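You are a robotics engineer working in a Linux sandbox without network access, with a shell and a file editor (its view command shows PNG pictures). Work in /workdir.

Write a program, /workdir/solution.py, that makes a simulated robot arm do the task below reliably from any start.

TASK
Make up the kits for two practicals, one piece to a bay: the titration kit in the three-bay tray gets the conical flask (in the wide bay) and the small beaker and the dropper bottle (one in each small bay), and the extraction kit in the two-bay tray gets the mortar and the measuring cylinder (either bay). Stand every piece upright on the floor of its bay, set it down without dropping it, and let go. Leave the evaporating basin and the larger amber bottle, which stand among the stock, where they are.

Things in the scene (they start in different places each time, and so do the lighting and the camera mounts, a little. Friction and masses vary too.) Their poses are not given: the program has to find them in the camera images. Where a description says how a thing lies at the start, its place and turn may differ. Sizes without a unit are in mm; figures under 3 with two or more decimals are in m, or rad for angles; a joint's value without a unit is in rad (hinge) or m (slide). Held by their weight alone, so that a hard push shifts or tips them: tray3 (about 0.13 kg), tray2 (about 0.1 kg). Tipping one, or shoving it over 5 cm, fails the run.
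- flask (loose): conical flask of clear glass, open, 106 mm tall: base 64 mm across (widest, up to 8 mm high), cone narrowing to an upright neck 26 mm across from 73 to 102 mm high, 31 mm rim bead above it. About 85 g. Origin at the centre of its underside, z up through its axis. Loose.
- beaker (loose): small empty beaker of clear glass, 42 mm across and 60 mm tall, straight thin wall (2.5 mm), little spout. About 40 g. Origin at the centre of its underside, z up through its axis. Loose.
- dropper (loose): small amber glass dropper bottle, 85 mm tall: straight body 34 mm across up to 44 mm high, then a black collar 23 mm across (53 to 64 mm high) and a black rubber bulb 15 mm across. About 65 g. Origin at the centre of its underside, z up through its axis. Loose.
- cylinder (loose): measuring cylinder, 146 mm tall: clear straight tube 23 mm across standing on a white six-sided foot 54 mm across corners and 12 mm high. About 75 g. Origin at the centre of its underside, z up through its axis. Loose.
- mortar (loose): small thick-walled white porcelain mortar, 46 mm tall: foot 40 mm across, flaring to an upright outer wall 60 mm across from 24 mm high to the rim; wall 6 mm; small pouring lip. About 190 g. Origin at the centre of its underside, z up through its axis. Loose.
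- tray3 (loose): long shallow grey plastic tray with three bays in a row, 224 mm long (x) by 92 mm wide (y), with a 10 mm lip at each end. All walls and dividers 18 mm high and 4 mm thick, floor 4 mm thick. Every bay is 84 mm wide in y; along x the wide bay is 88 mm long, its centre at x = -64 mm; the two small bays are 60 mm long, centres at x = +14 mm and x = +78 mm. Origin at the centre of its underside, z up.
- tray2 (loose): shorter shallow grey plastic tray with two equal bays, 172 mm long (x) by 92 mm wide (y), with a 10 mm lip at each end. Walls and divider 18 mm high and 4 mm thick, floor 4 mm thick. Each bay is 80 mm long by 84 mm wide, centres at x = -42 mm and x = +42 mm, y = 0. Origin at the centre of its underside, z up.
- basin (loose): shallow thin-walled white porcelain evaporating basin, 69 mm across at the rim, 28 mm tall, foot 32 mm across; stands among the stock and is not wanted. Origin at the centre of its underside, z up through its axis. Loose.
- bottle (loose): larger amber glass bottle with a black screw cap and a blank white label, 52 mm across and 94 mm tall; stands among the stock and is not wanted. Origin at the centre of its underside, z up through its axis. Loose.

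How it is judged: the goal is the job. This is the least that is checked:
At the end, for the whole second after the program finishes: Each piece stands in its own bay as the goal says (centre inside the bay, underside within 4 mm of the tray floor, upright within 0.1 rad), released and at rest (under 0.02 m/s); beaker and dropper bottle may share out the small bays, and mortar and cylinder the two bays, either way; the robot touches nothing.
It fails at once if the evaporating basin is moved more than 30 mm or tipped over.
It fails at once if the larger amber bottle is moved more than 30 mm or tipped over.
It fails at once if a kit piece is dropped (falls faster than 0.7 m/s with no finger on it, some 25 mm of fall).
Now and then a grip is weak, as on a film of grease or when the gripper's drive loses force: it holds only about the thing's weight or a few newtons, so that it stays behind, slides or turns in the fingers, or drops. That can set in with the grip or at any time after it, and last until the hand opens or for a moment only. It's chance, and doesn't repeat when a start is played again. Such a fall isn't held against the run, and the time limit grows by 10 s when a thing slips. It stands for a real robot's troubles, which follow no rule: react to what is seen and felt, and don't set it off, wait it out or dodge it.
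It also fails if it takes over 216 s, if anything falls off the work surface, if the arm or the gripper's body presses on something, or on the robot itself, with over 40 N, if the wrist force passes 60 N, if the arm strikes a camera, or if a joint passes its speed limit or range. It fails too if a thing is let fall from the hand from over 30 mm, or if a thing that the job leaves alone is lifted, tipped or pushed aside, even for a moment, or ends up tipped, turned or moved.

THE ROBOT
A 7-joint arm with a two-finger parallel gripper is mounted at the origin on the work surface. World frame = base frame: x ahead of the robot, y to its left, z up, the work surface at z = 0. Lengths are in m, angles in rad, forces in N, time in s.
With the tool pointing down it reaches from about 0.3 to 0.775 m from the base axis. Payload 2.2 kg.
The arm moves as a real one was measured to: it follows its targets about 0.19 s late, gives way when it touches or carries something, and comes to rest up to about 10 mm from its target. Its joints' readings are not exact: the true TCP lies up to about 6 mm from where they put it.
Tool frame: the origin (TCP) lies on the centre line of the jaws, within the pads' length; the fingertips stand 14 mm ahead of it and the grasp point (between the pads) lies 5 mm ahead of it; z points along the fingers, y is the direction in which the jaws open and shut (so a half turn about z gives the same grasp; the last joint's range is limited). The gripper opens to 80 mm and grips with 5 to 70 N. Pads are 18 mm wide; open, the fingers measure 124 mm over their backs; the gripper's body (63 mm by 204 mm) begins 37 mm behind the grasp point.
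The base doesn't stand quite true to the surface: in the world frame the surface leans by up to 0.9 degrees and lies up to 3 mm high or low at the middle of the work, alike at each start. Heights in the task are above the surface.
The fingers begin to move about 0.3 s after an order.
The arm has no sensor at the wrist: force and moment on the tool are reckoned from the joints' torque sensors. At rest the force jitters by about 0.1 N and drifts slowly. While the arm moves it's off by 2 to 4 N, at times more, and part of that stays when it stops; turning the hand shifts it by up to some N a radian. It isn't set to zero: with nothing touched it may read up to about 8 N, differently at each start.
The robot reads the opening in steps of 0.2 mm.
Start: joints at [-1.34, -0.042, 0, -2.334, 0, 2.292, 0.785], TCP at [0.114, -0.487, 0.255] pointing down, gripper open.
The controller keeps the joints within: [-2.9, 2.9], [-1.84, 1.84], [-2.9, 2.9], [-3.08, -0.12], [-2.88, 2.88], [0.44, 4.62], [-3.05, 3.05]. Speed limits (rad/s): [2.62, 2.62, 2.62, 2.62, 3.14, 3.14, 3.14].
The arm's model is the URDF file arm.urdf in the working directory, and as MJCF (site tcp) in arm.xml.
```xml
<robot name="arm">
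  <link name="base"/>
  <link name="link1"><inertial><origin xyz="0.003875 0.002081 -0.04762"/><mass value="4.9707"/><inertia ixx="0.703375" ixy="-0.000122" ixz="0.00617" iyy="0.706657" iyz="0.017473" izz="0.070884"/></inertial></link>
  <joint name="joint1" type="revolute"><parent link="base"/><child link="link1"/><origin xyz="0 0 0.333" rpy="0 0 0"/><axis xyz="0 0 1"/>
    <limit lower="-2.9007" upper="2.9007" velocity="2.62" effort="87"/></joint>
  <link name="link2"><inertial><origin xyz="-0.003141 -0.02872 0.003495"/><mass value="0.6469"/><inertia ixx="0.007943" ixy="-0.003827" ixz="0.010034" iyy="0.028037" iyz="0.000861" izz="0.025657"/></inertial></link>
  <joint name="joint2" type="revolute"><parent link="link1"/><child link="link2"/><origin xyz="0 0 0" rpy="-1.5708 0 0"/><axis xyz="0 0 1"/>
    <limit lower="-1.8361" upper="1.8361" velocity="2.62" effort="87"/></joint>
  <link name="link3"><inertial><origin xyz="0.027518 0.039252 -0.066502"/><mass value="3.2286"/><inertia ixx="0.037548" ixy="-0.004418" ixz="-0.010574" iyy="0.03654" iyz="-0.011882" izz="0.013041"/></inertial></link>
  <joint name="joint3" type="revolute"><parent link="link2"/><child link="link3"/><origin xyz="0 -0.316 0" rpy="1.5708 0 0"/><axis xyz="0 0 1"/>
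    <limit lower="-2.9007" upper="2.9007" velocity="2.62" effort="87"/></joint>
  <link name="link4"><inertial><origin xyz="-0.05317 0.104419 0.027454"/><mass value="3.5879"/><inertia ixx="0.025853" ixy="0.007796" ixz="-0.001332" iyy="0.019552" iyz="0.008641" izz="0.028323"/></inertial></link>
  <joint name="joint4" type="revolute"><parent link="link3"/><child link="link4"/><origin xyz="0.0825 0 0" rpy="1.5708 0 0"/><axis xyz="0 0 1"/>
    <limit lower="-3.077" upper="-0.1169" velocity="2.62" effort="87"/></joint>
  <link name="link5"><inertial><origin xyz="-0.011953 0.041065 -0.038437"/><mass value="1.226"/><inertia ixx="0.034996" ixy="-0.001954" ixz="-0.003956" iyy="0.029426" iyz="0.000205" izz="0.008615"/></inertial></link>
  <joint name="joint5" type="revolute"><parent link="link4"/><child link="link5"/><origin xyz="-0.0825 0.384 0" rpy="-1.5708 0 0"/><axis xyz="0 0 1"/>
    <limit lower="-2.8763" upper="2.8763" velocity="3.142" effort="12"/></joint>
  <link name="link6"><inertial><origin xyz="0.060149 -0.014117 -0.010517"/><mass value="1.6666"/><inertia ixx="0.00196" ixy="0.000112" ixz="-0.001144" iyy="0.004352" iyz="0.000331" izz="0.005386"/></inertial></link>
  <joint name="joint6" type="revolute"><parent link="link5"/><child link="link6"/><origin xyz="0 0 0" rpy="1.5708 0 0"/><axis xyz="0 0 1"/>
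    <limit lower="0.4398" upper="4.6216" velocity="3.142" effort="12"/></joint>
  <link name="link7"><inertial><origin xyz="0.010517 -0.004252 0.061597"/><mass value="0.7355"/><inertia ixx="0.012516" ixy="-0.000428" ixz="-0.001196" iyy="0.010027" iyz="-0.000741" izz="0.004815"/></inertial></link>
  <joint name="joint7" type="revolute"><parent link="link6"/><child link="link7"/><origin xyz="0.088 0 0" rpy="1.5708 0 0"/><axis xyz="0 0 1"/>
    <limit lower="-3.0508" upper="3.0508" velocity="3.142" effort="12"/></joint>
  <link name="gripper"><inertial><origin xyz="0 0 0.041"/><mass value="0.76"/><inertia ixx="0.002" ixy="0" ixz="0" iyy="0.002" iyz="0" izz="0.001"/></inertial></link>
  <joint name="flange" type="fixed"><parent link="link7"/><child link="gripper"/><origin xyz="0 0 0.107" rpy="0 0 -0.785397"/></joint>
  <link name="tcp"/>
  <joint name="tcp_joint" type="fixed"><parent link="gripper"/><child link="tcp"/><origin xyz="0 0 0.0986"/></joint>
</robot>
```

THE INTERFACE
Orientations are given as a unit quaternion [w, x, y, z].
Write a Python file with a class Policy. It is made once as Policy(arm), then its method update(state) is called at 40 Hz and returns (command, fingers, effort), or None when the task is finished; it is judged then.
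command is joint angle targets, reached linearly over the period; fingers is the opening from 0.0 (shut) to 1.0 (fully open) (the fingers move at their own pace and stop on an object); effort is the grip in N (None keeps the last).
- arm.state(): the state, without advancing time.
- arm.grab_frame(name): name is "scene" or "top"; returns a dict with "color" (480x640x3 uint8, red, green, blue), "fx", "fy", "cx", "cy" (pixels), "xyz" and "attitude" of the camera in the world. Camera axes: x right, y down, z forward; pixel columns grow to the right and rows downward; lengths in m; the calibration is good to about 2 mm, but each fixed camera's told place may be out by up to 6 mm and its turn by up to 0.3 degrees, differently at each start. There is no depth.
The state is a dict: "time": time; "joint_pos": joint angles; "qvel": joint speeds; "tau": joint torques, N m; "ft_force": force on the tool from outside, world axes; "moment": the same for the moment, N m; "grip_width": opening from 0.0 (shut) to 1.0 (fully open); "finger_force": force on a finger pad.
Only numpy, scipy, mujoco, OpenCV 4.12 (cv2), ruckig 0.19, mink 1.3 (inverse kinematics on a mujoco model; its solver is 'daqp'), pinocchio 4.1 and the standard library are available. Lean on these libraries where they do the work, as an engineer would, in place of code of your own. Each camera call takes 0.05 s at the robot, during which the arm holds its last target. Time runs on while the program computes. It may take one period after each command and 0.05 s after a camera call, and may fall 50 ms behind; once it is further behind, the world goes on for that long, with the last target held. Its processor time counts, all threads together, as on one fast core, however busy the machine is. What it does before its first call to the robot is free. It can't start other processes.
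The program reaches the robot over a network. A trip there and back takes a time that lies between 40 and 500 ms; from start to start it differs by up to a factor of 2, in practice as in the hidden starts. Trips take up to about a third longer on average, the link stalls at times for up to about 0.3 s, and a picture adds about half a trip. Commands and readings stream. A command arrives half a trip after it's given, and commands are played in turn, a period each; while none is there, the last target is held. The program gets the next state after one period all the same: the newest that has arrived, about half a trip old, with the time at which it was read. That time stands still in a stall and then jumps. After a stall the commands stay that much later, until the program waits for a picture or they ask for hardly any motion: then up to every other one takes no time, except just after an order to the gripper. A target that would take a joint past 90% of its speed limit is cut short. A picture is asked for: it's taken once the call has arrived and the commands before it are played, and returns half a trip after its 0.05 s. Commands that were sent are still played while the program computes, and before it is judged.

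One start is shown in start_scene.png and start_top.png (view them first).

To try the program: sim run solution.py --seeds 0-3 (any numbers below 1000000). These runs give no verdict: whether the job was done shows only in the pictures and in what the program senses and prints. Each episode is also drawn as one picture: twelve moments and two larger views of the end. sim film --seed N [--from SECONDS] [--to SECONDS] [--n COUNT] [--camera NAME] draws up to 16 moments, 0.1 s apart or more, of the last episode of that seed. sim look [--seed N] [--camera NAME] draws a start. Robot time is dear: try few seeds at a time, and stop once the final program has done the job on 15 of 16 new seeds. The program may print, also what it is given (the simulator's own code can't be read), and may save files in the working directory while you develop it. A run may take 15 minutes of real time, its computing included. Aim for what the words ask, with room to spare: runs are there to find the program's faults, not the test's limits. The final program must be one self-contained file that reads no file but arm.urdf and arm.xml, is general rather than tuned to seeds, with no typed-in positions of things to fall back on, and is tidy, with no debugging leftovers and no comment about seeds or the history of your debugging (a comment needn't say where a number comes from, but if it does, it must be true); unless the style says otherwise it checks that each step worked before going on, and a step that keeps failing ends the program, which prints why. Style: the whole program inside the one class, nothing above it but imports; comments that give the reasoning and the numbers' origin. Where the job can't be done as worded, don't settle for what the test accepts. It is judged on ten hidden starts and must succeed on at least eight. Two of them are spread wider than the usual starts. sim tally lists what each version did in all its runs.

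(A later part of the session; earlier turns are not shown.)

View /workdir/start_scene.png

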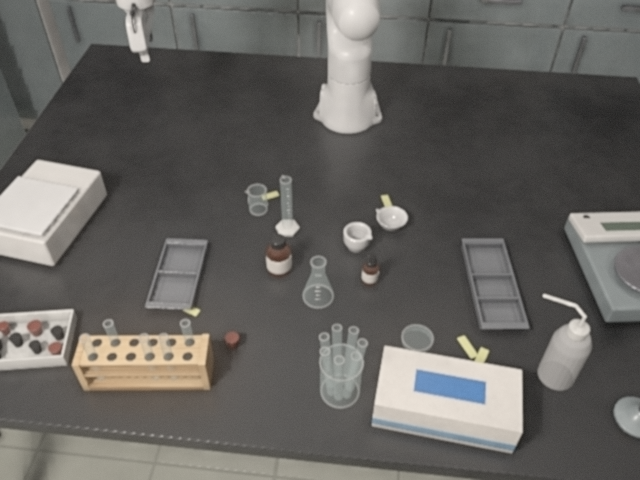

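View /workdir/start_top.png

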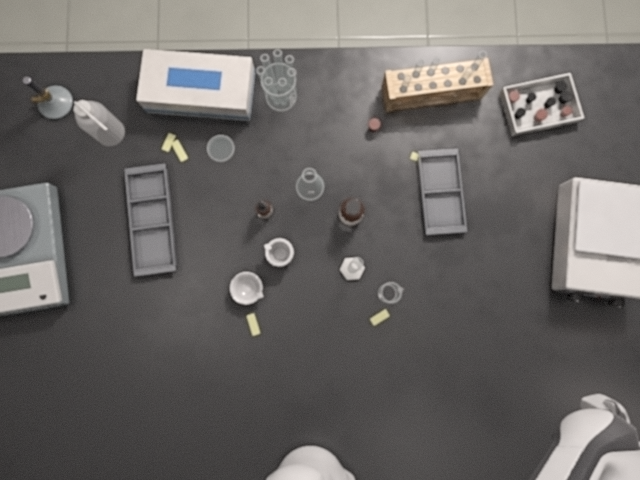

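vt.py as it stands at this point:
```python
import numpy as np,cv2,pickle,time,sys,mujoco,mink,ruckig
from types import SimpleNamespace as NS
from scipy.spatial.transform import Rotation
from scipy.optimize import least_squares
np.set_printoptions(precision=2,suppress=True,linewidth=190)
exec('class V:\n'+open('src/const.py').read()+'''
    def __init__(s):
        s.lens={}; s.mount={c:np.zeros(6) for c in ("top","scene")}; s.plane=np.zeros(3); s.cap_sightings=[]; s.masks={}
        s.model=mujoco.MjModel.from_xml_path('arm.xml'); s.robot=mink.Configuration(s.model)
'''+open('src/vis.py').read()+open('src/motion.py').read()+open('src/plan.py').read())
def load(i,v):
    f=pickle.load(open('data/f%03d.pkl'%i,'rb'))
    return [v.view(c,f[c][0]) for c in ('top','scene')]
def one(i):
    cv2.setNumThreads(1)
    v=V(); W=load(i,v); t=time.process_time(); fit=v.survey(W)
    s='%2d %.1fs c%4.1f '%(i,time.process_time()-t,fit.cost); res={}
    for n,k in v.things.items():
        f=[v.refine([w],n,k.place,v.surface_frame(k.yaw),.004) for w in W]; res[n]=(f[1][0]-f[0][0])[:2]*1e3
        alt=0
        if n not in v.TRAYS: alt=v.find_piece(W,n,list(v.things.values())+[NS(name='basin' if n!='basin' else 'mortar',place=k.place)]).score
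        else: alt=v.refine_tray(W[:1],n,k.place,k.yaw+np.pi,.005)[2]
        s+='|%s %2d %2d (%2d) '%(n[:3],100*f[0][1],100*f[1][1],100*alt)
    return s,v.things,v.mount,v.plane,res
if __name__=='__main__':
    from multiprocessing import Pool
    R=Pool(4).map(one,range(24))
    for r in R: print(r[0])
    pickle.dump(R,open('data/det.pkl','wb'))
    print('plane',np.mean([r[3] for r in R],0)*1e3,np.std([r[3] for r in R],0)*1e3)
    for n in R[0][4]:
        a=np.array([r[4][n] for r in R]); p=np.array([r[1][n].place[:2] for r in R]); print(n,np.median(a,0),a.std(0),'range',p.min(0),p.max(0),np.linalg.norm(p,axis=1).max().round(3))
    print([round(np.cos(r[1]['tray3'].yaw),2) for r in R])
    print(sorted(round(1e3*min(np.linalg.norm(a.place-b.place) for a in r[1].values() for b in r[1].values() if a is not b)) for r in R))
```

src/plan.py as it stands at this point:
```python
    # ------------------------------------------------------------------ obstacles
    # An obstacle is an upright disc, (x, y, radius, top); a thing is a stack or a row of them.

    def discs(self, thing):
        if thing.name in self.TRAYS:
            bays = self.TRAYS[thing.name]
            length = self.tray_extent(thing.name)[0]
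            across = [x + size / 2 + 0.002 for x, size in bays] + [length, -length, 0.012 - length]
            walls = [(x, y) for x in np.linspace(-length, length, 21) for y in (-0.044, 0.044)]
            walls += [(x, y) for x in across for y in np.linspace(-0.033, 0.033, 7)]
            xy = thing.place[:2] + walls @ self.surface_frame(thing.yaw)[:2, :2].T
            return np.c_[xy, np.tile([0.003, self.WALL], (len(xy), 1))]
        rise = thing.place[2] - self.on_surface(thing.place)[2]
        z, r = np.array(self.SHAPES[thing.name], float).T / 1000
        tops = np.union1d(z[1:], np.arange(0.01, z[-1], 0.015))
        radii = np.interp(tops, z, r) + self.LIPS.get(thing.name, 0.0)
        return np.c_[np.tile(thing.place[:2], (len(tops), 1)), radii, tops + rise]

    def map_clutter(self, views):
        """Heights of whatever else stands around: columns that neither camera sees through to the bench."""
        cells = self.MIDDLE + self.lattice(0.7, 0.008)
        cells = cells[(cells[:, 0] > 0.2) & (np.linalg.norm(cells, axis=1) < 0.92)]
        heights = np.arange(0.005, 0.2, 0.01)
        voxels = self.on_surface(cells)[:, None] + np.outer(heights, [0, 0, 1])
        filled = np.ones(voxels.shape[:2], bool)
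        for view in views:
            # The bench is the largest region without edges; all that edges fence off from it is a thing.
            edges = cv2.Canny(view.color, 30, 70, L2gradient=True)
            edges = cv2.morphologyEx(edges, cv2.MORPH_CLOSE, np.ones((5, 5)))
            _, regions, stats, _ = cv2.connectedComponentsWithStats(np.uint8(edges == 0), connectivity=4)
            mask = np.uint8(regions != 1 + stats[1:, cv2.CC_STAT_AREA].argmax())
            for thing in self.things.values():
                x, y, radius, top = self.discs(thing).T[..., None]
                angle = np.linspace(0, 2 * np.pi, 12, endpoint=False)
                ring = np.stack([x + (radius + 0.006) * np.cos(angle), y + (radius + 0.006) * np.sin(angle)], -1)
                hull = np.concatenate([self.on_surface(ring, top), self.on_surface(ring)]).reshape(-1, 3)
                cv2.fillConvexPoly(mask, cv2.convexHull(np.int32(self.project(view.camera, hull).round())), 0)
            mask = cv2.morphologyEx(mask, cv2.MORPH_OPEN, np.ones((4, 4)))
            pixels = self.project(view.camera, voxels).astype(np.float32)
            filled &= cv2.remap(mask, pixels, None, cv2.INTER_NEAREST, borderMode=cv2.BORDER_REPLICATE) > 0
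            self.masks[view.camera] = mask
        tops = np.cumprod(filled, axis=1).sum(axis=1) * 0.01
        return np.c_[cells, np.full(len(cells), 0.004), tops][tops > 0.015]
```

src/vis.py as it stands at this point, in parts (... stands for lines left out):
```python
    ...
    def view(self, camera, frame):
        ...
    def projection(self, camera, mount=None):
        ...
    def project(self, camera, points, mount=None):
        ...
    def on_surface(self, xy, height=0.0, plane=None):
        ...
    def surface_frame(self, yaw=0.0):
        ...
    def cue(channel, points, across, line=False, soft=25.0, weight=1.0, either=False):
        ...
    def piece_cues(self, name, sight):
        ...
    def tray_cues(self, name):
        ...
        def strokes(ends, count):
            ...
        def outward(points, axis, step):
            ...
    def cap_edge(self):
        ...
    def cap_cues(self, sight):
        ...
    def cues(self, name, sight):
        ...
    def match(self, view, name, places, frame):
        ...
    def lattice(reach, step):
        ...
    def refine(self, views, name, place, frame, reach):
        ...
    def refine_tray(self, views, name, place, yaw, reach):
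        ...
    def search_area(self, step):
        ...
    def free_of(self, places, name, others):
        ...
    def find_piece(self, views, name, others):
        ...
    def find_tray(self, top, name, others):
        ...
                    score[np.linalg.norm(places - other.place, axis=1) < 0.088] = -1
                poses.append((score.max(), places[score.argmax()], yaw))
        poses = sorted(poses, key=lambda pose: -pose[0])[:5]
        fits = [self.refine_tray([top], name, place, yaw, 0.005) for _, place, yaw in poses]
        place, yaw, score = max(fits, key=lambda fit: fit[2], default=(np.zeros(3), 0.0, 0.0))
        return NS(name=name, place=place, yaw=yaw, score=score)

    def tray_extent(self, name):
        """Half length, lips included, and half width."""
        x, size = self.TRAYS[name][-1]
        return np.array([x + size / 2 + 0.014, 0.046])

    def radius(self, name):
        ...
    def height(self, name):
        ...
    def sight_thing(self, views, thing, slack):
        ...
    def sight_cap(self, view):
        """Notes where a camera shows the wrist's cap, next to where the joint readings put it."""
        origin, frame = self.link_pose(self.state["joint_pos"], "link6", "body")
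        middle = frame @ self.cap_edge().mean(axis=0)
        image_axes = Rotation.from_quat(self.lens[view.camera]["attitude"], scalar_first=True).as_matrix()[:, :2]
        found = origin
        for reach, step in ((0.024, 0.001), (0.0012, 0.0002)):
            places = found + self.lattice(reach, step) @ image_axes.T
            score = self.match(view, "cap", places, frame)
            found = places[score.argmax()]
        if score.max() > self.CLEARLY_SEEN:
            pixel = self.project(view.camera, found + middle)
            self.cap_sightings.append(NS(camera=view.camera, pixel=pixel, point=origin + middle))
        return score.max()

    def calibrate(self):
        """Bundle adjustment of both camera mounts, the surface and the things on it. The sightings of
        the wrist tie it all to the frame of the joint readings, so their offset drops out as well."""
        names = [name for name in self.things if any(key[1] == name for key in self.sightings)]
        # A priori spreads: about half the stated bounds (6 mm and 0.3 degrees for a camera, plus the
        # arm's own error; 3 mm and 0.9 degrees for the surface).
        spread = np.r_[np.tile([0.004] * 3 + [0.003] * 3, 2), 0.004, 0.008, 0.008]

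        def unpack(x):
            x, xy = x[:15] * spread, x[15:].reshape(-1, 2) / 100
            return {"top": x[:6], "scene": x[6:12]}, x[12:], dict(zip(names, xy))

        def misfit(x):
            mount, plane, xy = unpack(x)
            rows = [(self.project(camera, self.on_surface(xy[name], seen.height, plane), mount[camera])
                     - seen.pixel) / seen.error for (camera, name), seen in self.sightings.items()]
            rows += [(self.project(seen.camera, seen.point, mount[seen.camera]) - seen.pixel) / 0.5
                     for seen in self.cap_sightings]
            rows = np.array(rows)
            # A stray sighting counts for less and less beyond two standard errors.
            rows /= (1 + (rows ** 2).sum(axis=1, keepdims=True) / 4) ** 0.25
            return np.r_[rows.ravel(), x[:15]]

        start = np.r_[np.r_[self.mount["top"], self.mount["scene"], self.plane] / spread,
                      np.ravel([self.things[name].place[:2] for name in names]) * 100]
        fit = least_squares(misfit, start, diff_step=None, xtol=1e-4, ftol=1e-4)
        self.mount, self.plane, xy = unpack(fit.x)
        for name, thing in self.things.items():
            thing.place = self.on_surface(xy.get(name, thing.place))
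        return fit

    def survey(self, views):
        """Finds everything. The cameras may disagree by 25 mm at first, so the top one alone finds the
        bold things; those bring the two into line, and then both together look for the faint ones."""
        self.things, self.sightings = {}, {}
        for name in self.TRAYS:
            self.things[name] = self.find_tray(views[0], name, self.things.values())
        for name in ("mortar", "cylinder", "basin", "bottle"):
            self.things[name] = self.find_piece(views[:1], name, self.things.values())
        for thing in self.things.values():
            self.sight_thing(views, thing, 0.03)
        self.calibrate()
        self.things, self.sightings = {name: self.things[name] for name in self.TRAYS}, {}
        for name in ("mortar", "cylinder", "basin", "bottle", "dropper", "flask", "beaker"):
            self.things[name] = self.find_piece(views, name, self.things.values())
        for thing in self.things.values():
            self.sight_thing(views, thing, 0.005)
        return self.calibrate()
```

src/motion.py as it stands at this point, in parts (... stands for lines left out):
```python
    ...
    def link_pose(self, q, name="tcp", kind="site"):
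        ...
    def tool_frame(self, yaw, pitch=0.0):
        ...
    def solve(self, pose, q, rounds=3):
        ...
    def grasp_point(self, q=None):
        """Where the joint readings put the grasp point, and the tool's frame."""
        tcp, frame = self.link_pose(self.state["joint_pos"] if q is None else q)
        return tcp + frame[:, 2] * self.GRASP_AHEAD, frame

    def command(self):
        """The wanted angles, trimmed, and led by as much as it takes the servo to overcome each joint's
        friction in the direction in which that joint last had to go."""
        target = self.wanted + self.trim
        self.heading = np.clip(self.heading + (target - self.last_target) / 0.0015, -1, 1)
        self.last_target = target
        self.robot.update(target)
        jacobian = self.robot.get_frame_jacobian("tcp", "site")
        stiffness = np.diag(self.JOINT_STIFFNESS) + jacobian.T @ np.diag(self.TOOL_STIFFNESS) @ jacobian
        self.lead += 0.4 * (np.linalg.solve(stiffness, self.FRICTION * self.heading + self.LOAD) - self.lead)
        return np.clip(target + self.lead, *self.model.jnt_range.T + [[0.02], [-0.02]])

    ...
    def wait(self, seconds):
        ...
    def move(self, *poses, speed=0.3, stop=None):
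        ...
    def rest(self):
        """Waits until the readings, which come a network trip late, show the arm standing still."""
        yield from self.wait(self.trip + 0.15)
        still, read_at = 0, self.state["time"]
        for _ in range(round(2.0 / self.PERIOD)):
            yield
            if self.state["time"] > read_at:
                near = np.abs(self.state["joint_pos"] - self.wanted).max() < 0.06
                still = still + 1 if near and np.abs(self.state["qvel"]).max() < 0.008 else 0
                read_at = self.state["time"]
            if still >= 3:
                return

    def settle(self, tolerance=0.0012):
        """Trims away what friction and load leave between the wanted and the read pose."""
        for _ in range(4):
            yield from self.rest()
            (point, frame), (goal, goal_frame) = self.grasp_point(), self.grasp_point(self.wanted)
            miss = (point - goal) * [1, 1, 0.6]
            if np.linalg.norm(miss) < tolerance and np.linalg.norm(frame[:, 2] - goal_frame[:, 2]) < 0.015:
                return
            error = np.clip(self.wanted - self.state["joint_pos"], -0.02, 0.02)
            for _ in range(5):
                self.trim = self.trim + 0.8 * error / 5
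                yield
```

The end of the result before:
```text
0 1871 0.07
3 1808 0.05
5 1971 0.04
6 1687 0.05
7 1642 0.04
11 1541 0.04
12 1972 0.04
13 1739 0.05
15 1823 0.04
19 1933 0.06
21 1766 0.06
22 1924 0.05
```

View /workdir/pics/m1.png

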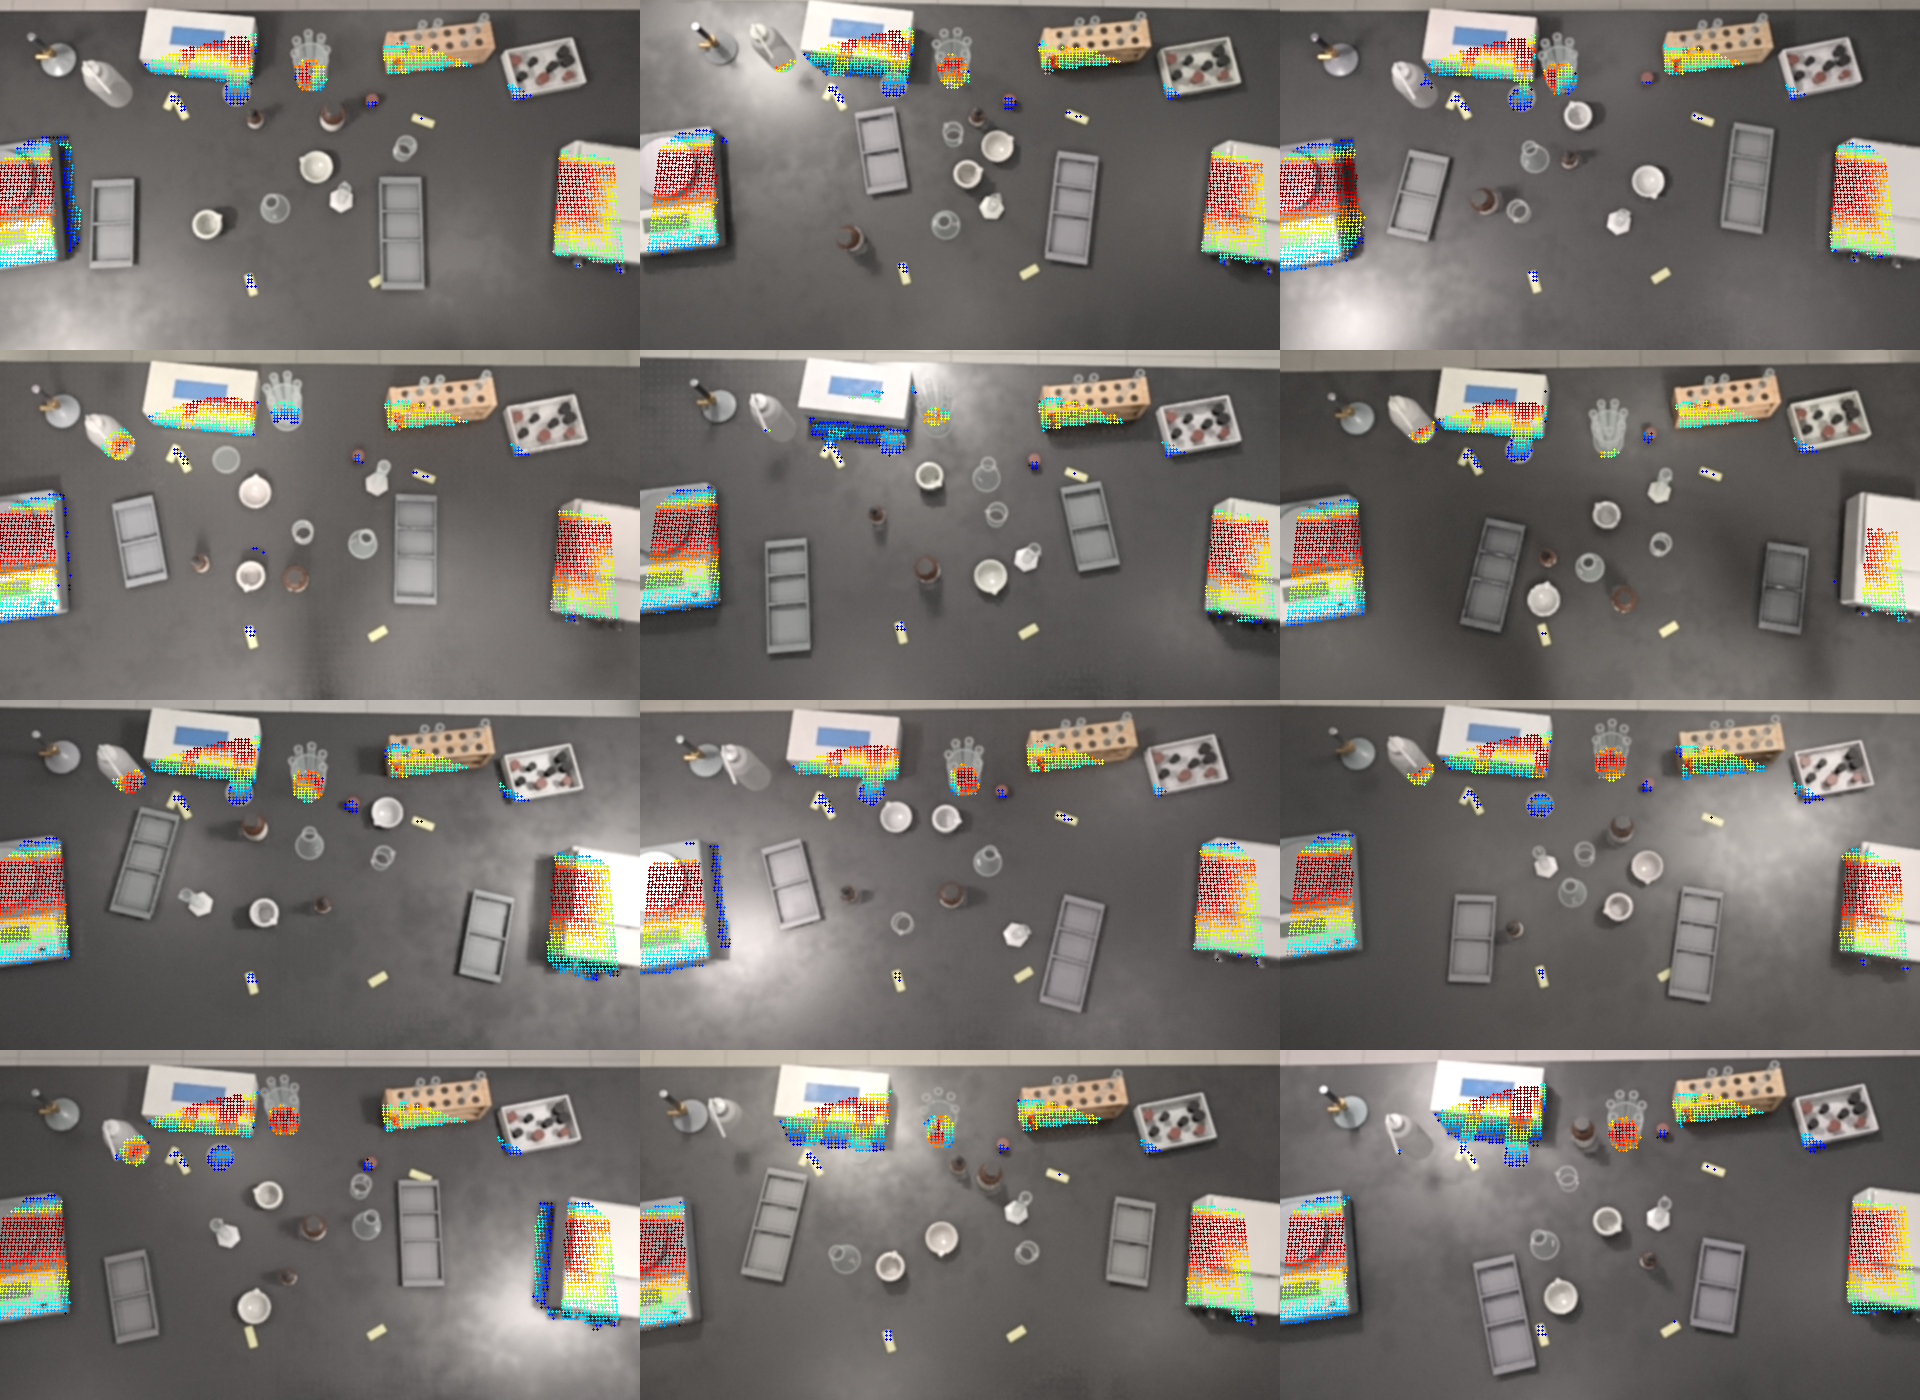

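```bash
cd /workdir; python - <<'E'
s=open('src/plan.py').read()
s=s.replace("            self.masks[view.camera] = mask\n","").replace("30, 70, L2","20, 50, L2")
a=s.index("        tops = np.cumprod")
s=s[:a]+'''        # Glass shows only in patches, so a column need be no more than half filled.
        filled &= np.cumsum(filled, axis=1) >= 0.5 * np.arange(1, len(heights) + 1)
        tops = (filled * (heights + 0.005)).max(axis=1)
        return np.c_[cells, np.full(len(cells), 0.006), tops][tops > 0.015]

    def clearance(self, discs, xy, heights, yaws, opening, load=None):
        """Least gap between the discs and the hand, for each pose of the grasp point. The hand is a
        stack of boxes (half thickness, half length, underside); `load` is a piece hanging from it."""
        xy, heights, yaws = np.broadcast_arrays(xy, np.asarray(heights)[..., None], np.asarray(yaws)[..., None])
        heights, yaws = heights[..., :1], yaws[..., :1]
        corner, far = xy.reshape(-1, 2).min(axis=0) - 0.16, xy.reshape(-1, 2).max(axis=0) + 0.16
        discs = discs[np.all((discs[:, :2] > corner) & (discs[:, :2] < far), axis=1)]
        dx, dy = discs[:, 0] - xy[..., :1], discs[:, 1] - xy[..., 1:]
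        sideways = np.abs(dx * np.cos(yaws) + dy * np.sin(yaws))
        lengthways = np.abs(dy * np.cos(yaws) - dx * np.sin(yaws))
        boxes = ((0.010, opening / 2 + 0.015, -0.009), (0.012, opening / 2 + 0.022, 0.008),
                 (0.032, 0.102, 0.037), (0.048, 0.102, 0.095))
        gaps = [(np.hypot(np.maximum(sideways - thick, 0), np.maximum(lengthways - long, 0)), under)
                for thick, long, under in boxes]
        if load:
            gaps.append((np.hypot(dx, dy) - self.radius(load.name) - self.LIPS.get(load.name, 0), -load.grip_height))
        return np.min([np.maximum(gap - discs[:, 2], heights + under - discs[:, 3]).min(axis=-1, initial=0.05)
                       for gap, under in gaps], axis=0)

    # ------------------------------------------------------------------ planning

    def bay(self, tray, index):
        """The middle of a bay's floor."""
        tray_frame = self.surface_frame(self.things[tray].yaw)
        return self.things[tray].place + tray_frame @ [self.TRAYS[tray][index][0], 0, self.FLOOR]

    def stance(self, name, place, others, heights, lip=None, from_yaw=None):
        """The yaw and grip height that leave the open hand most room round a piece at `place`."""
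        bearing = np.arctan2(place[1], place[0])
        # Within 2 rad of the bearing the last joint stays 0.25 rad inside its range.
        yaws, grips = (grid.ravel() for grid in np.meshgrid(bearing + np.arange(-2.0, 2.01, 0.08), heights))
        pose = (place[:2], grips + place[2] - self.on_surface(place)[2], yaws, self.GRIPS[name].opening)
        gaps = np.array([self.clearance(self.discs(other), *pose) for other in others if other.name != name])
        # The clutter map errs on the large side, so it weighs less than a measured thing. Other things
        # being equal, jaws that lie across the scene camera's view hide least.
        cost = np.exp(-gaps / 0.005).sum(axis=0) + 0.3 * np.exp(-self.clearance(self.clutter, *pose) / 0.01)
        cost += 0.03 * np.sin(yaws) ** 2 + 10 * (grips - heights[0])
        cost += 0.005 * np.abs(yaws - (bearing if from_yaw is None else from_yaw))
        if lip is not None:
            cost += 0.5 * (np.abs(np.sin(lip - yaws)) > 0.7)
        best = cost.argmin()
        return NS(yaw=yaws[best], grip_height=grips[best], cost=cost[best], gap=gaps[:, best].min())

    def plan(self):
        """The order and the bays that leave the hand most room overall. Tallest first is the default: a
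        short piece is held low, where the hand's body would sweep through its taller neighbours."""
        @functools.cache
        def cost(name, bay, placed):
            things = {**self.things, **{other: NS(name=other, place=self.bay(*at)) for other, at in placed}}
            pick = self.stance(name, things[name].place, things.values(), self.GRIPS[name].heights)
            put = self.stance(name, self.bay(*bay), things.values(), [pick.grip_height])
            return pick.cost + put.cost

        plans = []
        for small, large in itertools.product(((1, 2), (2, 1)), ((0, 1), (1, 0))):
            bays = {"flask": ("tray3", 0), "beaker": ("tray3", small[0]), "dropper": ("tray3", small[1]),
                    "mortar": ("tray2", large[0]), "cylinder": ("tray2", large[1])}
            for order in (("cylinder", "flask", "dropper", "beaker", "mortar"),
                          ("flask", "dropper", "beaker", "mortar", "cylinder"),
                          ("cylinder", "flask", "dropper", "mortar", "beaker")):
                jobs = [(name, bays[name]) for name in order]
                total = sum(cost(*job, frozenset(jobs[:done])) for done, job in enumerate(jobs))
                plans.append((total + 0.05 * (order[0] != "cylinder"), jobs))
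        return min(plans)[1]

    def route(self, start, end, load):
        """A low, clear curve for a carried piece between two poses: glass that slips from low down stays
        whole and standing. It goes over its neighbours only when there's no way round them."""
        u = np.linspace(0, 1, 36)[:, None]
        chord = end[:2] - start[:2]
        bends = [start[:2] + along * chord + aside * np.array([-chord[1], chord[0]]) / (np.linalg.norm(chord) + 1e-9)
                 for along in (0.0, 0.5, 1.0) for aside in np.arange(-6, 7) * 0.05]
        curves = (1 - u) ** 2 * start[:2] + 2 * u * (1 - u) * np.array(bends)[:, None] + u ** 2 * end[:2]
        radii = np.linalg.norm(curves, axis=2)
        curves = curves[(radii.min(axis=1) >= min(0.34, radii[0, 0], radii[0, -1]) - 1e-6)
                        & (radii.max(axis=1) <= max(0.74, radii[0, 0], radii[0, -1]) + 1e-6)]
        if not len(curves):
            curves = ((1 - u) * start[:2] + u * end[:2])[None]
        yaws = ((1 - u) * start[3] + u * end[3])[:, 0]
        lengths = np.linalg.norm(np.diff(curves, axis=1), axis=2).sum(axis=1)
        known = np.concatenate([self.discs(thing) for thing in self.things.values() if thing.name != load.name])
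        options = []
        for lift in (self.low_lift(load), 0.075, 0.125, 0.17):
            pose = (lift + load.grip_height, yaws, self.GRIPS[load.name].width, load)
            gaps = np.array([np.minimum(self.clearance(known, curve, *pose),
                                        np.maximum(self.clearance(self.clutter, curve, *pose), 0) + 0.008)
                             for curve in curves])
            # On the move the arm strays up to about 8 mm from its path.
            cost = lengths + 5 * lift + 20 * np.exp(-gaps.min(axis=1) / 0.004) + 3 * np.exp(-gaps / 0.01).mean(axis=1)
            options.append((cost.min(), np.c_[self.on_surface(curves[cost.argmin()], pose[0]), yaws, 0 * yaws]))
            if gaps[cost.argmin()].min() > 0.018:
                break
        return min(options, key=lambda option: option[0])[1]

    def low_lift(self, load):
        """High enough that a piece which has slid right to the fingertips still clears a tray's wall."""
        return self.height(load.name) - load.grip_height + 0.009 + self.WALL + 0.003
'''
open('src/plan.py','w').write(s)

s=open('src/vis.py').read()
s=s.replace("NS(camera=view.camera, pixel=pixel, point=origin + middle))\n        return score.max()","NS(camera=view.camera, pixel=pixel, joints=self.state[\"joint_pos\"]))")
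s=s.replace('''self.link_pose(self.state["joint_pos"], "link6", "body")''','''self.link_pose(self.state["joint_pos"] + self.offset, "link6", "body")''')
a=s.index("    def calibrate"); b=s.index("    def survey")
s=s[:a]+'''    def calibrate(self):
        """Bundle adjustment of the camera mounts, the surface, the joints' offsets and the things."""
        names = [name for name in self.things if any(key[1] == name for key in self.sightings)]
        cap = self.cap_edge().mean(axis=0)
        # A priori spreads, about half the stated bounds: 6 mm and 0.3 degrees for a camera, 3 mm and
        # 0.9 degrees for the surface, 6 mm at the tool for the joints.
        spread = np.r_[np.tile([0.0035] * 3 + [0.0025] * 3, 2), 0.002, 0.008, 0.008, [0.002] * 6]

        def unpack(x):
            x, xy = x[:21] * spread, x[21:].reshape(-1, 2) / 100
            return {"top": x[:6], "scene": x[6:12]}, x[12:15], self.SAG + np.r_[x[15:], 0], dict(zip(names, xy))

        def misfit(x):
            mount, plane, offset, xy = unpack(x)
            lens = {camera: self.projection(camera, mount[camera])[0] for camera in mount}
            seen = [(camera, self.on_surface(xy[name], sighting.height, plane), sighting)
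                    for (camera, name), sighting in self.sightings.items()]
            for sighting in self.cap_sightings:
                origin, frame = self.link_pose(sighting.joints + offset, "link6", "body")
                seen.append((sighting.camera, origin + frame @ cap, sighting))
            image = np.array([lens[camera] @ np.r_[point, 1] for camera, point, _ in seen]).reshape(-1, 3)
            rows = image[:, :2] / image[:, 2:] - np.reshape([sighting.pixel for *_, sighting in seen], (-1, 2))
            rows /= np.array([sighting.error for *_, sighting in seen])[:, None]
            # A stray sighting counts for less and less beyond two standard errors.
            rows /= (1 + (rows ** 2).sum(axis=1, keepdims=True) / 4) ** 0.25
            return np.r_[rows.ravel(), x[:21]]

        start = np.r_[np.r_[self.mount["top"], self.mount["scene"], self.plane, (self.offset - self.SAG)[:6]] / spread,
                      np.ravel([self.things[name].place[:2] for name in names]) * 100]
        self.mount, self.plane, self.offset, xy = unpack(least_squares(misfit, start, xtol=1e-4, ftol=1e-4).x)
        for name, thing in self.things.items():
            thing.place = self.on_surface(xy.get(name, thing.place))

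'''+s[b:]
s=s.replace("pixel=pixel, joints=","pixel=pixel, error=0.3, joints=").replace("        return self.calibrate()\n","        self.calibrate()\n")
s=s.replace('''    def tray_extent''','''    def find_lip(self, views, thing):
        """Bearing of the pouring lip: the bright bump just outside the rim."""
        angle = np.linspace(0, 2 * np.pi, 72, endpoint=False)
        ring = np.c_[np.cos(angle), np.sin(angle), 0 * angle] * (self.radius(thing.name) + 0.003)
        ring += thing.place + [0, 0, self.height(thing.name) - 0.001]
        grey = sum(cv2.remap(view.grey, self.project(view.camera, ring[None]).astype(np.float32), None,
                             cv2.INTER_LINEAR)[0] * weight for view, weight in zip(views, (1.0, 0.4)))
        return angle[np.argmax(grey - np.maximum(np.roll(grey, 5), np.roll(grey, -5)))]

    def tray_extent''')
open('src/vis.py','w').write(s)

s=open('src/motion.py').read()
s=s.replace('''self.link_pose(self.state["joint_pos"] if q is None else q)''','''self.link_pose(self.state["joint_pos"] + self.offset if q is None else q)''')
s=s.replace("self.FRICTION * self.heading + self.LOAD","self.FRICTION * self.heading").replace("np.clip(target + self.lead,","np.clip(target - self.offset + self.lead,")
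a=s.index("    def move("); b=s.index("    def rest(")
s=s[:a]+'''    def move(self, *poses, speed=0.35, stop=None):
        """Follows a smooth run of poses from rest to rest. Returns True if `stop()` cut it short."""
        knots = np.array([self.pose, *poses])
        # A radian of turn counts as 0.2 m or more, which holds the wrist near half its speed limit.
        along = np.r_[0, np.cumsum(np.linalg.norm(np.diff(knots, axis=0) * [1, 1, 1, 0.2, 0.3], axis=1) + 1e-6)]
        order, timing = ruckig.InputParameter(1), ruckig.OutputParameter(1)
        order.target_position = [along[-1]]
        order.max_velocity, order.max_acceleration, order.max_jerk = [speed], [0.6], [3.0]
        generator, result, stopped = ruckig.Ruckig(1, self.PERIOD), ruckig.Result.Working, False
        while result == ruckig.Result.Working:
            result = generator.update(order, timing)
            timing.pass_to_input(order)
            self.pose = np.array([np.interp(timing.new_position[0], along, column) for column in knots.T])
            self.wanted = self.solve(self.pose, self.wanted)
            yield
            if stop and not stopped and stop():
                stopped, order.control_interface = True, ruckig.ControlInterface.Velocity
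                order.max_acceleration, order.max_jerk = [1.5], [15.0]
        return stopped

    def felt(self, newtons, upward=False):
        """A test for contact: the force departs from its level of half a second before. The reading's
        own error wanders too much for a fixed zero, whereas a contact sets in at once."""
        history = [self.state["ft_force"]] * 24

        def test():
            history.append(self.state["ft_force"])
            change = np.median(history[-3:], axis=0) - np.median(history[-27:-12], axis=0)
            return (change[2] if upward else np.linalg.norm(change)) > newtons
        return test

    def rise(self, height=None):
        pose = self.pose.copy()
        pose[2] = max(pose[2], self.on_surface(pose, height or self.TRAVEL_HEIGHT)[2])
        yield from self.move(pose)

    def travel(self, goal):
        """Takes the empty hand up over everything and across, keeping off the arm's own base."""
        yield from self.rise()
        self.trim = np.zeros(7)
        path = np.linspace(self.pose, goal, 30)
        path[1:-1, :2] *= np.maximum(0.36 / np.linalg.norm(path[1:-1, :2], axis=1, keepdims=True), 1)
        if (yield from self.move(*path[1:], stop=self.felt(15))):
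            yield from self.rise(self.TRAVEL_HEIGHT + 0.08)
            raise RuntimeError("the hand met something on its way")

    def opening(self):
        return self.state["grip_width"] * self.STROKE

    def set_fingers(self, opening):
        """Moves the fingers and waits until they have arrived or press on something."""
        self.fingers = opening / self.STROKE
        widths = []
        for _ in range(round(3.0 / self.PERIOD)):
            yield
            widths.append(self.opening())
            pressing = opening == 0 and self.state["finger_force"] > 1 and np.ptp(widths[-6:]) < 0.0003
            if abs(self.opening() - opening) < 0.002 or pressing:
                return

'''+s[b:]
s=s.replace('''np.abs(self.state["joint_pos"] - self.wanted).max() < 0.06''','''np.linalg.norm(self.grasp_point()[0] - self.pose[:3]) < 0.025''').replace("self.trip + 0.15","self.trip + 0.1")
a=s.index("    def settle(")
s=s[:a]+'''    def settle(self, tolerance):
        """Trims away what friction and load leave between the wanted and the read pose, and returns
        what remains. The third joint is left alone: its friction holds it, and the others make up for it."""
        for tries_left in (2, 1, 0):
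            yield from self.rest()
            (goal, goal_frame), (point, frame) = self.grasp_point(self.wanted), self.grasp_point()
            miss = np.linalg.norm((goal - point) * [1, 1, 0.6])
            if miss < tolerance or not tries_left:
                return miss
            twist = np.r_[(goal - point) @ frame, Rotation.from_matrix(frame.T @ goal_frame).as_rotvec()]
            jacobian = self.robot.get_frame_jacobian("tcp", "site") * [1, 1, 0, 1, 1, 1, 1]
            step = np.clip(np.linalg.lstsq(jacobian, twist, rcond=0.02)[0], -0.02, 0.02)
            for _ in range(4):
                self.trim = self.trim + 0.8 * step / 4
                yield
'''
open('src/motion.py','w').write(s)
E
cat >> src/const.py <<'E'
    PERIOD = 0.025
    GRASP_AHEAD = 0.005
    STROKE = 0.08
    FLOOR = 0.004
    TRAVEL_HEIGHT = 0.19
    JOINT_STIFFNESS = [40, 30, 50, 25, 35, 25, 10]
    TOOL_STIFFNESS = [750, 750, 750, 15, 15, 15]
    FRICTION = np.array([1.1, 0.9, 0.0, 1.0, 0.7, 0.75, 0.3])
    SAG = np.array([0, 0.003, 0, -0.0025, 0, 0, 0])
    GRIPS = {
        "cylinder": NS(heights=[0.128], width=0.023, opening=0.056, force=20),
        "flask": NS(heights=[0.088], width=0.026, opening=0.060, force=20),
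        "dropper": NS(heights=[0.063], width=0.023, opening=0.054, force=20),
        "beaker": NS(heights=[0.044, 0.048], width=0.042, opening=0.072, force=15),
        "mortar": NS(heights=[0.035, 0.039, 0.043], width=0.060, opening=0.080, force=30)}
E
cat > src/init.py <<'E'
    def __init__(self, arm):
        cv2.setNumThreads(1)
        self.arm = arm
        self.model = mujoco.MjModel.from_xml_path("arm.xml")
        self.robot = mink.Configuration(self.model)
        self.reach = mink.FrameTask("tcp", "site", position_cost=1.0, orientation_cost=0.5)
        self.posture = mink.PostureTask(self.model, cost=[0, 0, 0.1, 0, 0, 0, 0])
        self.limits = [mink.ConfigurationLimit(self.model)]

        self.lens, self.mount = {}, {"top": np.zeros(6), "scene": np.zeros(6)}
        self.plane, self.offset = np.zeros(3), self.SAG
        self.things, self.sightings, self.cap_sightings, self.clutter = {}, {}, [], np.zeros((0, 4))

        self.state = arm.state()
        self.wanted = self.last_target = self.state["joint_pos"] + self.offset
        self.trim, self.heading, self.lead = np.zeros((3, 7))
        point, frame = self.grasp_point()
        self.pose = self.home = np.r_[point, np.arctan2(frame[1, 0], frame[0, 0]), 0]
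        self.fingers, self.force, self.trip = 1.0, 20.0, 0.5
        self.script = self.job()

    def update(self, state):
        self.state = state
        try:
            next(self.script)
        except StopIteration:
            return None
        return self.command(), self.fingers, self.force

    def say(self, text):
        print(f"{self.state['time']:6.1f} s  {text}")

E
cat > src/task.py <<'E'
    # ------------------------------------------------------------------ the job

    def job(self):
        try:
            jobs = yield from self.get_ready()
            for name, bay in jobs:
                yield from self.fill(name, bay)
            views = yield from self.step_back()
            for name, bay in jobs:
                if not self.stands_in(views, name, bay):
                    self.say(f"{name}: not in order at the last look")
                    self.find_again(views, name)
                    yield from self.fill(name, bay)
                    views = yield from self.step_back()
            self.say("both kits are made up")
        except RuntimeError as reason:
            self.say(f"stopping: {reason}")

    def look(self, cameras=("top", "scene")):
        return [self.view(camera, self.arm.grab_frame(camera)) for camera in cameras]

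    def step_back(self):
        """Returns to the starting pose, where the arm hides nothing, and looks with both cameras."""
        yield from self.travel(self.home)
        yield from self.wait(0.2)
        return self.look()

    def get_ready(self):
        """Surveys the bench, shows the wrist to the cameras to tie them to the arm, and plans."""
        began = self.arm.state()["time"]
        views = self.look()
        # Each picture takes a trip and a half plus 0.05 s; trips may grow by a third.
        self.trip = float(np.clip(((self.arm.state()["time"] - began) / 2 - 0.05) / 1.5 * 1.3, 0.1, 0.7))
        self.survey(views)
        for thing in self.things.values():
            if thing.score < self.FOUND:
                raise RuntimeError(f"can't find the {thing.name}")
        # Three poses that span the work, with the wrist's cap inside the scene camera's picture.
        for x, y in ((0.47, -0.24), (0.47, 0.24), (0.63, 0.0)):
            yield from self.travel(np.array([x, y, self.TRAVEL_HEIGHT, 0, 0]))
            yield from self.rest()
            for view in self.look():
                self.sight_cap(view)
        if len(self.cap_sightings) < 3:
            raise RuntimeError("the cameras don't show the wrist, so they can't be tied to the arm")
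        self.calibrate()
        for name in self.TRAYS:
            tray = self.things[name]
            tray.place, tray.yaw, _ = self.refine_tray(views[:1], name, tray.place, tray.yaw, 0.003)
        for name in ("mortar", "beaker"):
            self.things[name].lip = self.find_lip(views, self.things[name])
        self.clutter = self.map_clutter(views)
        return self.plan()

    def fill(self, name, bay):
        """Gets one piece into its bay, starting afresh from a new look whenever a step fails."""
        for _ in range(4):
            trouble = yield from self.transfer(name, bay)
            if not trouble:
                yield from self.rise()
                if self.stands_in(self.look(["scene"]), name, bay):
                    return
            self.say(f"{name}: {trouble or 'not plain to the scene camera'}; taking a fresh look")
            views = yield from self.step_back()
            if self.stands_in(views, name, bay):
                return
            self.find_again(views, name)
        raise RuntimeError(f"the {name} still isn't in its bay after four tries")

    def stands_in(self, views, name, bay):
        """Whether the pictures show the piece upright on the bay's floor; if so its place is noted."""
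        place, score = self.refine(views, name, self.bay(*bay), self.surface_frame(), 0.018)
        off = (place - self.bay(*bay)) @ self.surface_frame(self.things[bay[0]].yaw)
        self.say(f"{name} score {score:.2f} off {off*1000}")
        if score < self.FOUND:
            return False
        self.things[name].place = place
        return True

    def find_again(self, views, name):
        piece = self.find_piece(views, name, self.things.values())
        if piece.score < self.FOUND:
            raise RuntimeError(f"the {name} is nowhere to be seen standing")
        if name in ("mortar", "beaker"):
            piece.lip = self.find_lip(views, piece)
        self.things[name] = piece

    def transfer(self, name, bay):
        """One try at moving a piece to its bay. It ends with the hand open and returns what went wrong."""
        piece, grip = self.things[name], self.GRIPS[name]
        pick = self.stance(name, piece.place, self.things.values(), grip.heights, getattr(piece, "lip", None))
        if pick.gap < 0.002:
            raise RuntimeError(f"there's no room for the hand at the {name}")
        load = yield from self.take(piece, pick)
        trouble = (yield from self.carry(load, self.bay(*bay))) if load else "no proper grip"
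        if not trouble and not (yield from self.set_down(load)):
            # Released on a wall it would topple; where it came from is known to be level and free.
            trouble = (yield from self.carry(load, piece.place)) or "it met something above the bay's floor"
            if self.holds(load):
                yield from self.set_down(load)
        yield from self.set_fingers(grip.opening)
        yield from self.wait(0.1)
        return trouble

    def take(self, piece, pick):
        """Grips a piece. Returns how it sits in the hand, or None if the fingers don't read its width."""
        grip, up = self.GRIPS[piece.name], self.surface_frame()[:, 2]

        def pose(height):
            return np.r_[piece.place + up * height, pick.yaw, 0]

        self.fingers, self.force = grip.opening / self.STROKE, grip.force
        yield from self.travel(pose(self.TRAVEL_HEIGHT))
        # The fingertips pause 10 mm above the rim to be lined up before they pass it.
        if (yield from self.move(pose(self.height(piece.name) + 0.019), speed=0.2, stop=self.felt(9))):
            return None
        yield from self.settle(0.002)
        if (yield from self.move(pose(pick.grip_height), speed=0.05, stop=self.felt(7))):
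            return None
        if (yield from self.settle(0.0025)) > 0.005:
            return None
        yield from self.set_fingers(0)
        self.say(f"{piece.name} width {self.opening()*1000:.1f} force {self.state['finger_force']:.1f} gap {pick.gap*1000:.0f} yaw {pick.yaw:.2f} miss {(self.grasp_point()[0]-self.pose[:3])*1000}")
        if abs(self.opening() - grip.width) > 0.004:
            return None
        # The jaws centre the piece between them; any offset along the pads stays as it was.
        point, frame = self.grasp_point()
        return NS(name=piece.name, grip_height=pick.grip_height, foot=(piece.place - point) @ frame * [1, 0, 1])

    def holds(self, load):
        return self.opening() > 0.5 * self.GRIPS[load.name].width

    def carry(self, load, spot):
        """Brings the held piece to just above a spot. Returns what went wrong, if anything."""
        put = self.stance(load.name, spot, self.things.values(), [load.grip_height], from_yaw=self.pose[3])
        load.goal = np.r_[spot - self.tool_frame(put.yaw) @ load.foot, put.yaw, 0]
        path = self.route(self.pose, load.goal, load)
        self.say(f"route lift {path[0,2]-load.grip_height:.3f} put gap {put.gap*1000:.0f} yaw {put.yaw:.2f}")
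        bumped = self.felt(12)

        def amiss():
            return not self.holds(load) or bumped()

        yield from self.move(path[0], speed=0.12, stop=lambda: not self.holds(load))
        yield from self.rest()
        if not self.holds(load):
            return "it slid out of the fingers on lifting"
        if (yield from self.move(*path[1:], speed=0.2, stop=amiss)) and self.holds(load):
            yield from self.rise(self.TRAVEL_HEIGHT + load.grip_height)
            yield from self.move(np.r_[load.goal[:2], self.pose[2], load.goal[3:]], speed=0.2)
        if self.holds(load):
            above = load.goal + [0, 0, self.low_lift(load) - self.FLOOR, 0, 0]
            yield from self.move(above, speed=0.15, stop=amiss)
            yield from self.settle(0.002)
        return None if self.holds(load) else "it slipped from the fingers on the way"

    def slide(self, load):
        """How far the scene camera shows the piece to have slid down in the fingers; None if it's hidden."""
        view, (point, frame) = self.look(["scene"])[0], self.grasp_point()
        shifts = self.lattice(0.02, 0.001) + [0, -0.014]
        shifts = shifts[np.abs(shifts[:, 0]) < 0.009]
        places = point + frame @ load.foot + np.c_[0 * shifts[:, 0], shifts]
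        score = self.match(view, load.name, places, self.surface_frame())
        self.say(f"in hand {shifts[score.argmax()]*1000} score {score.max():.2f}")
        return -shifts[score.argmax(), 1] if score.max() > self.FOUND else None

    def set_down(self, load):
        """Lowers the piece until it's felt to stand. Returns whether that was at the floor's height."""
        slid = max(self.slide(load) or 0.0, 0.0)
        floor = load.goal[2] + slid * (slid > 0.004)
        # The last 8 mm go at a crawl; aiming 5 mm too low makes sure of the floor whatever the height error.
        for height, speed in ((floor + 0.008, 0.03), (load.goal[2] - 0.005, 0.012)):
            pose = np.r_[load.goal[:2], height, load.goal[3:]]
            while (yield from self.move(pose, speed=speed, stop=self.felt(4.5, upward=True))):
                yield from self.rest()
                reached = self.grasp_point()[0][2]
                if reached > self.pose[2] + 0.002:
                    self.say(f"contact {(self.grasp_point()[0]-load.goal[:3])*1000}")
                    return reached < floor + 0.007
        yield from self.rest()
        self.say(f"end {(self.grasp_point()[0]-load.goal[:3])*1000}")
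        return self.grasp_point()[0][2] < floor + 0.007

E
echo '    FOUND = 0.2' >> src/const.py
cat > src/head.py <<'E'
import functools
import itertools
from types import SimpleNamespace as NS

import cv2
import mink
import mujoco
import numpy as np
import ruckig
from scipy.optimize import least_squares
from scipy.spatial.transform import Rotation


class Policy:
E
cat > src/dev.py <<'E'


import pickle, time
np.set_printoptions(precision=1, suppress=True, linewidth=170)
Base = Policy
class Policy(Base):
    def __init__(s, arm):
        s.log=[]; s.pics=[]; s.msgs=[]; s.loads=[]
        Base.__init__(s, arm)
    def view(s,c,f):
        s.pics.append((c,f,s.state)); return Base.view(s,c,f)
    def say(s,t): s.msgs.append((s.state['time'],t)); Base.say(s,t)
    def plan(s):
        import copy
        s.first=copy.deepcopy(s.things); t=time.process_time(); r=Base.plan(s)
        s.say('trip %.2f caps %d plane %s off %s plan %.1fs %s'%(s.trip,len(s.cap_sightings),s.plane*1e3,s.offset*1e3,time.process_time()-t,[(n[:3],b[1]) for n,b in r])); return r
    def update(s,st):
        r=Base.update(s,st)
        if r is None:
            key='%d'%(s.pics[0][1]['xyz'][0]*1e7); print('key',key)
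            pickle.dump(dict(log=s.log,pics=s.pics,msgs=s.msgs,things=s.things,first=getattr(s,'first',None),mount=s.mount,plane=s.plane,offset=s.offset,sightings=s.sightings,caps=s.cap_sightings,clutter=s.clutter),open('data/run_%s.pkl'%key,'wb'))
        else: s.log.append(dict(st,p=s.pose.copy(),pm=s.grasp_point()[0],f=s.fingers))
        return r
E
cat > build.sh <<'E'
cd /workdir; (cat src/head.py src/const.py; echo; cat src/init.py src/task.py src/plan.py; echo; cat src/vis.py; echo; cat src/motion.py) > solution.py; cat solution.py src/dev.py > dev.py
E
sh build.sh; time sim run dev.py --seeds 2-3
```

```text
seed 2: ran (140.91 s, 4.63 s of it while the program computed)
  peaks (forces smoothed over 0.04 s; joint_speed as a share of its limit): {'wrist_N': 2.44, 'joint_speed': 0.49}
  printed:
      15.5 s  trip 0.31 caps 6 plane [ 1.1 -0.8 -8.8] off [-0.1  3.3 -0.1 -3.   0.  -0.   0. ] plan 0.1s [('cyl', 0), ('fla', 0), ('dro', 2), ('bea', 1), ('mor', 1)]
      22.1 s  cylinder width 22.4 force 20.0 gap 49 yaw -0.03 miss [-0.6 -0.2  1.7]
      22.1 s  route lift 0.076 put gap 50 yaw 0.02
      28.5 s  in hand [-1. -1.] score 0.71
      32.1 s  end [ 0.3 -0.6  0.4]
      34.0 s  cylinder score 0.69 off [ 1.  -3.9  0. ]
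      41.6 s  flask width 25.4 force 20.0 gap 50 yaw -0.12 miss [0.5 0.9 1.6]
      41.6 s  route lift 0.051 put gap 50 yaw -0.03
      47.1 s  in hand [3. 0.] score 0.42
      50.8 s  end [-1.9  2.2 -1.1]
      52.9 s  flask score 0.50 off [-2.7  4.3  0. ]
      62.2 s  dropper width 21.9 force 20.0 gap 23 yaw 0.23 miss [-1.2 -0.3  0.2]
      62.2 s  route lift 0.053 put gap 40 yaw -0.49
      69.4 s  in hand [ 1. -1.] score 0.44
      73.2 s  end [-2.6 -1.3 -0.2]
      75.5 s  dropper score 0.60 off [-1.8 -0.1  0. ]
      82.9 s  beaker width 41.5 force 15.0 gap 50 yaw 0.32 miss [ 1.2 -0.6  0.7]
      82.9 s  route lift 0.076 put gap 19 yaw -0.05
      86.2 s  beaker: it slid out of the fingers on lifting; taking a fresh look
      90.2 s  beaker score 0.06 off [-10.7  -2.2   0. ]
      99.4 s  beaker width 41.5 force 15.0 gap 50 yaw 0.48 miss [1.1 0.1 0.7]
      99.4 s  route lift 0.076 put gap 19 yaw -0.05
     107.7 s  in hand [ 2. -1.] score 0.40
     111.4 s  end [-1.3  0.3 -3.1]
     113.7 s  beaker score 0.44 off [-1.4  2.6  0. ]
     121.8 s  mortar width 59.1 force 30.0 gap 50 yaw 2.16 miss [ 0.4 -0.4  2.1]
     121.8 s  route lift 0.074 put gap 12 yaw -0.01
     128.3 s  in hand [-1.  3.] score 0.30
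     131.8 s  end [-0.9 -1.2  0.5]
     134.0 s  mortar score 0.47 off [-4.4 -3.2  0. ]
     138.3 s  cylinder score 0.63 off [ 0.7 -3.9  0. ]
     138.3 s  flask score 0.39 off [-2.1  4.4 -0. ]
     138.3 s  dropper score 0.56 off [-2.1 -0.4 -0. ]
     138.3 s  beaker score 0.42 off [-1.1  2.9 -0. ]
     138.3 s  mortar score 0.59 off [-4.4 -2.6  0. ]
     138.3 s  both kits are made up
    key 3401667
seed 3: ran (123.7 s, 2.27 s of it while the program computed)
  peaks (forces smoothed over 0.04 s; joint_speed as a share of its limit): {'wrist_N': 3.19, 'joint_speed': 0.5}
  printed:
      13.3 s  trip 0.32 caps 6 plane [ 0.8  1.2 -5.3] off [ 0.9  2.9  0.3 -2.9 -0.  -0.   0. ] plan 0.2s [('cyl', 0), ('fla', 0), ('dro', 1), ('bea', 2), ('mor', 1)]
      20.4 s  cylinder width 22.4 force 20.0 gap 46 yaw -0.07 miss [-0.1  0.3  0.9]
      20.4 s  route lift 0.076 put gap 50 yaw -0.03
      25.6 s  in hand [ 0. -1.] score 0.56
      29.3 s  end [-0.3 -0.2 -0.2]
      31.3 s  cylinder score 0.56 off [ 0.6  1.7 -0. ]
      40.2 s  flask width 25.4 force 20.0 gap 50 yaw 0.07 miss [-0.9 -0.4  0.2]
      40.2 s  route lift 0.048 put gap 50 yaw 0.04
      44.3 s  in hand [1. 0.] score 0.31
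      47.9 s  end [-0.3 -0.5  0.3]
      50.2 s  flask score 0.46 off [-1.5  0.1 -0. ]
      59.2 s  dropper width 22.0 force 20.0 gap 16 yaw -0.21 miss [-1.5  1.6  0.7]
      59.2 s  route lift 0.053 put gap 32 yaw -0.07
      64.5 s  in hand [0. 2.] score 0.53
      68.4 s  end [-1.1  1.9  0.3]
      70.7 s  dropper score 0.56 off [-1.8  2.5  0. ]
      81.4 s  beaker width 40.6 force 15.0 gap 24 yaw 0.51 miss [-0.1  2.5  0.3]
      81.4 s  route lift 0.076 put gap 21 yaw -0.11
      87.2 s  in hand [ 0. -1.] score 0.40
      90.8 s  end [ 0.  -1.1  0.3]
      93.1 s  beaker score 0.34 off [-0.5 -1.  -0. ]
     103.8 s  mortar width 59.6 force 30.0 gap 35 yaw -1.15 miss [0.1 2.2 0.3]
     103.8 s  route lift 0.076 put gap 12 yaw 0.14
     111.3 s  in hand [0. 0.] score 0.32
     114.8 s  end [-1.5 -0.6 -0. ]
     117.1 s  mortar score 0.44 off [ 5.3  0.5 -0. ]
     121.1 s  cylinder score 0.49 off [ 2.5  1.9 -0. ]
     121.1 s  flask score 0.30 off [-0.1  0.6  0. ]
     121.1 s  dropper score 0.50 off [-1.7  1.9  0. ]
     121.1 s  beaker score 0.31 off [ 0.1 -0.6 -0. ]
     121.1 s  mortar score 0.58 off [ 3.5  0.5 -0. ]
     121.1 s  both kits are made up
    key 3542486
seed 2 drawn, picture: /workdir/pics/film_30_2.png
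seed 3 drawn, picture: /workdir/pics/film_30_3.png
2 run

real	2m35.223s
user	0m0.030s
sys	0m0.007s
```

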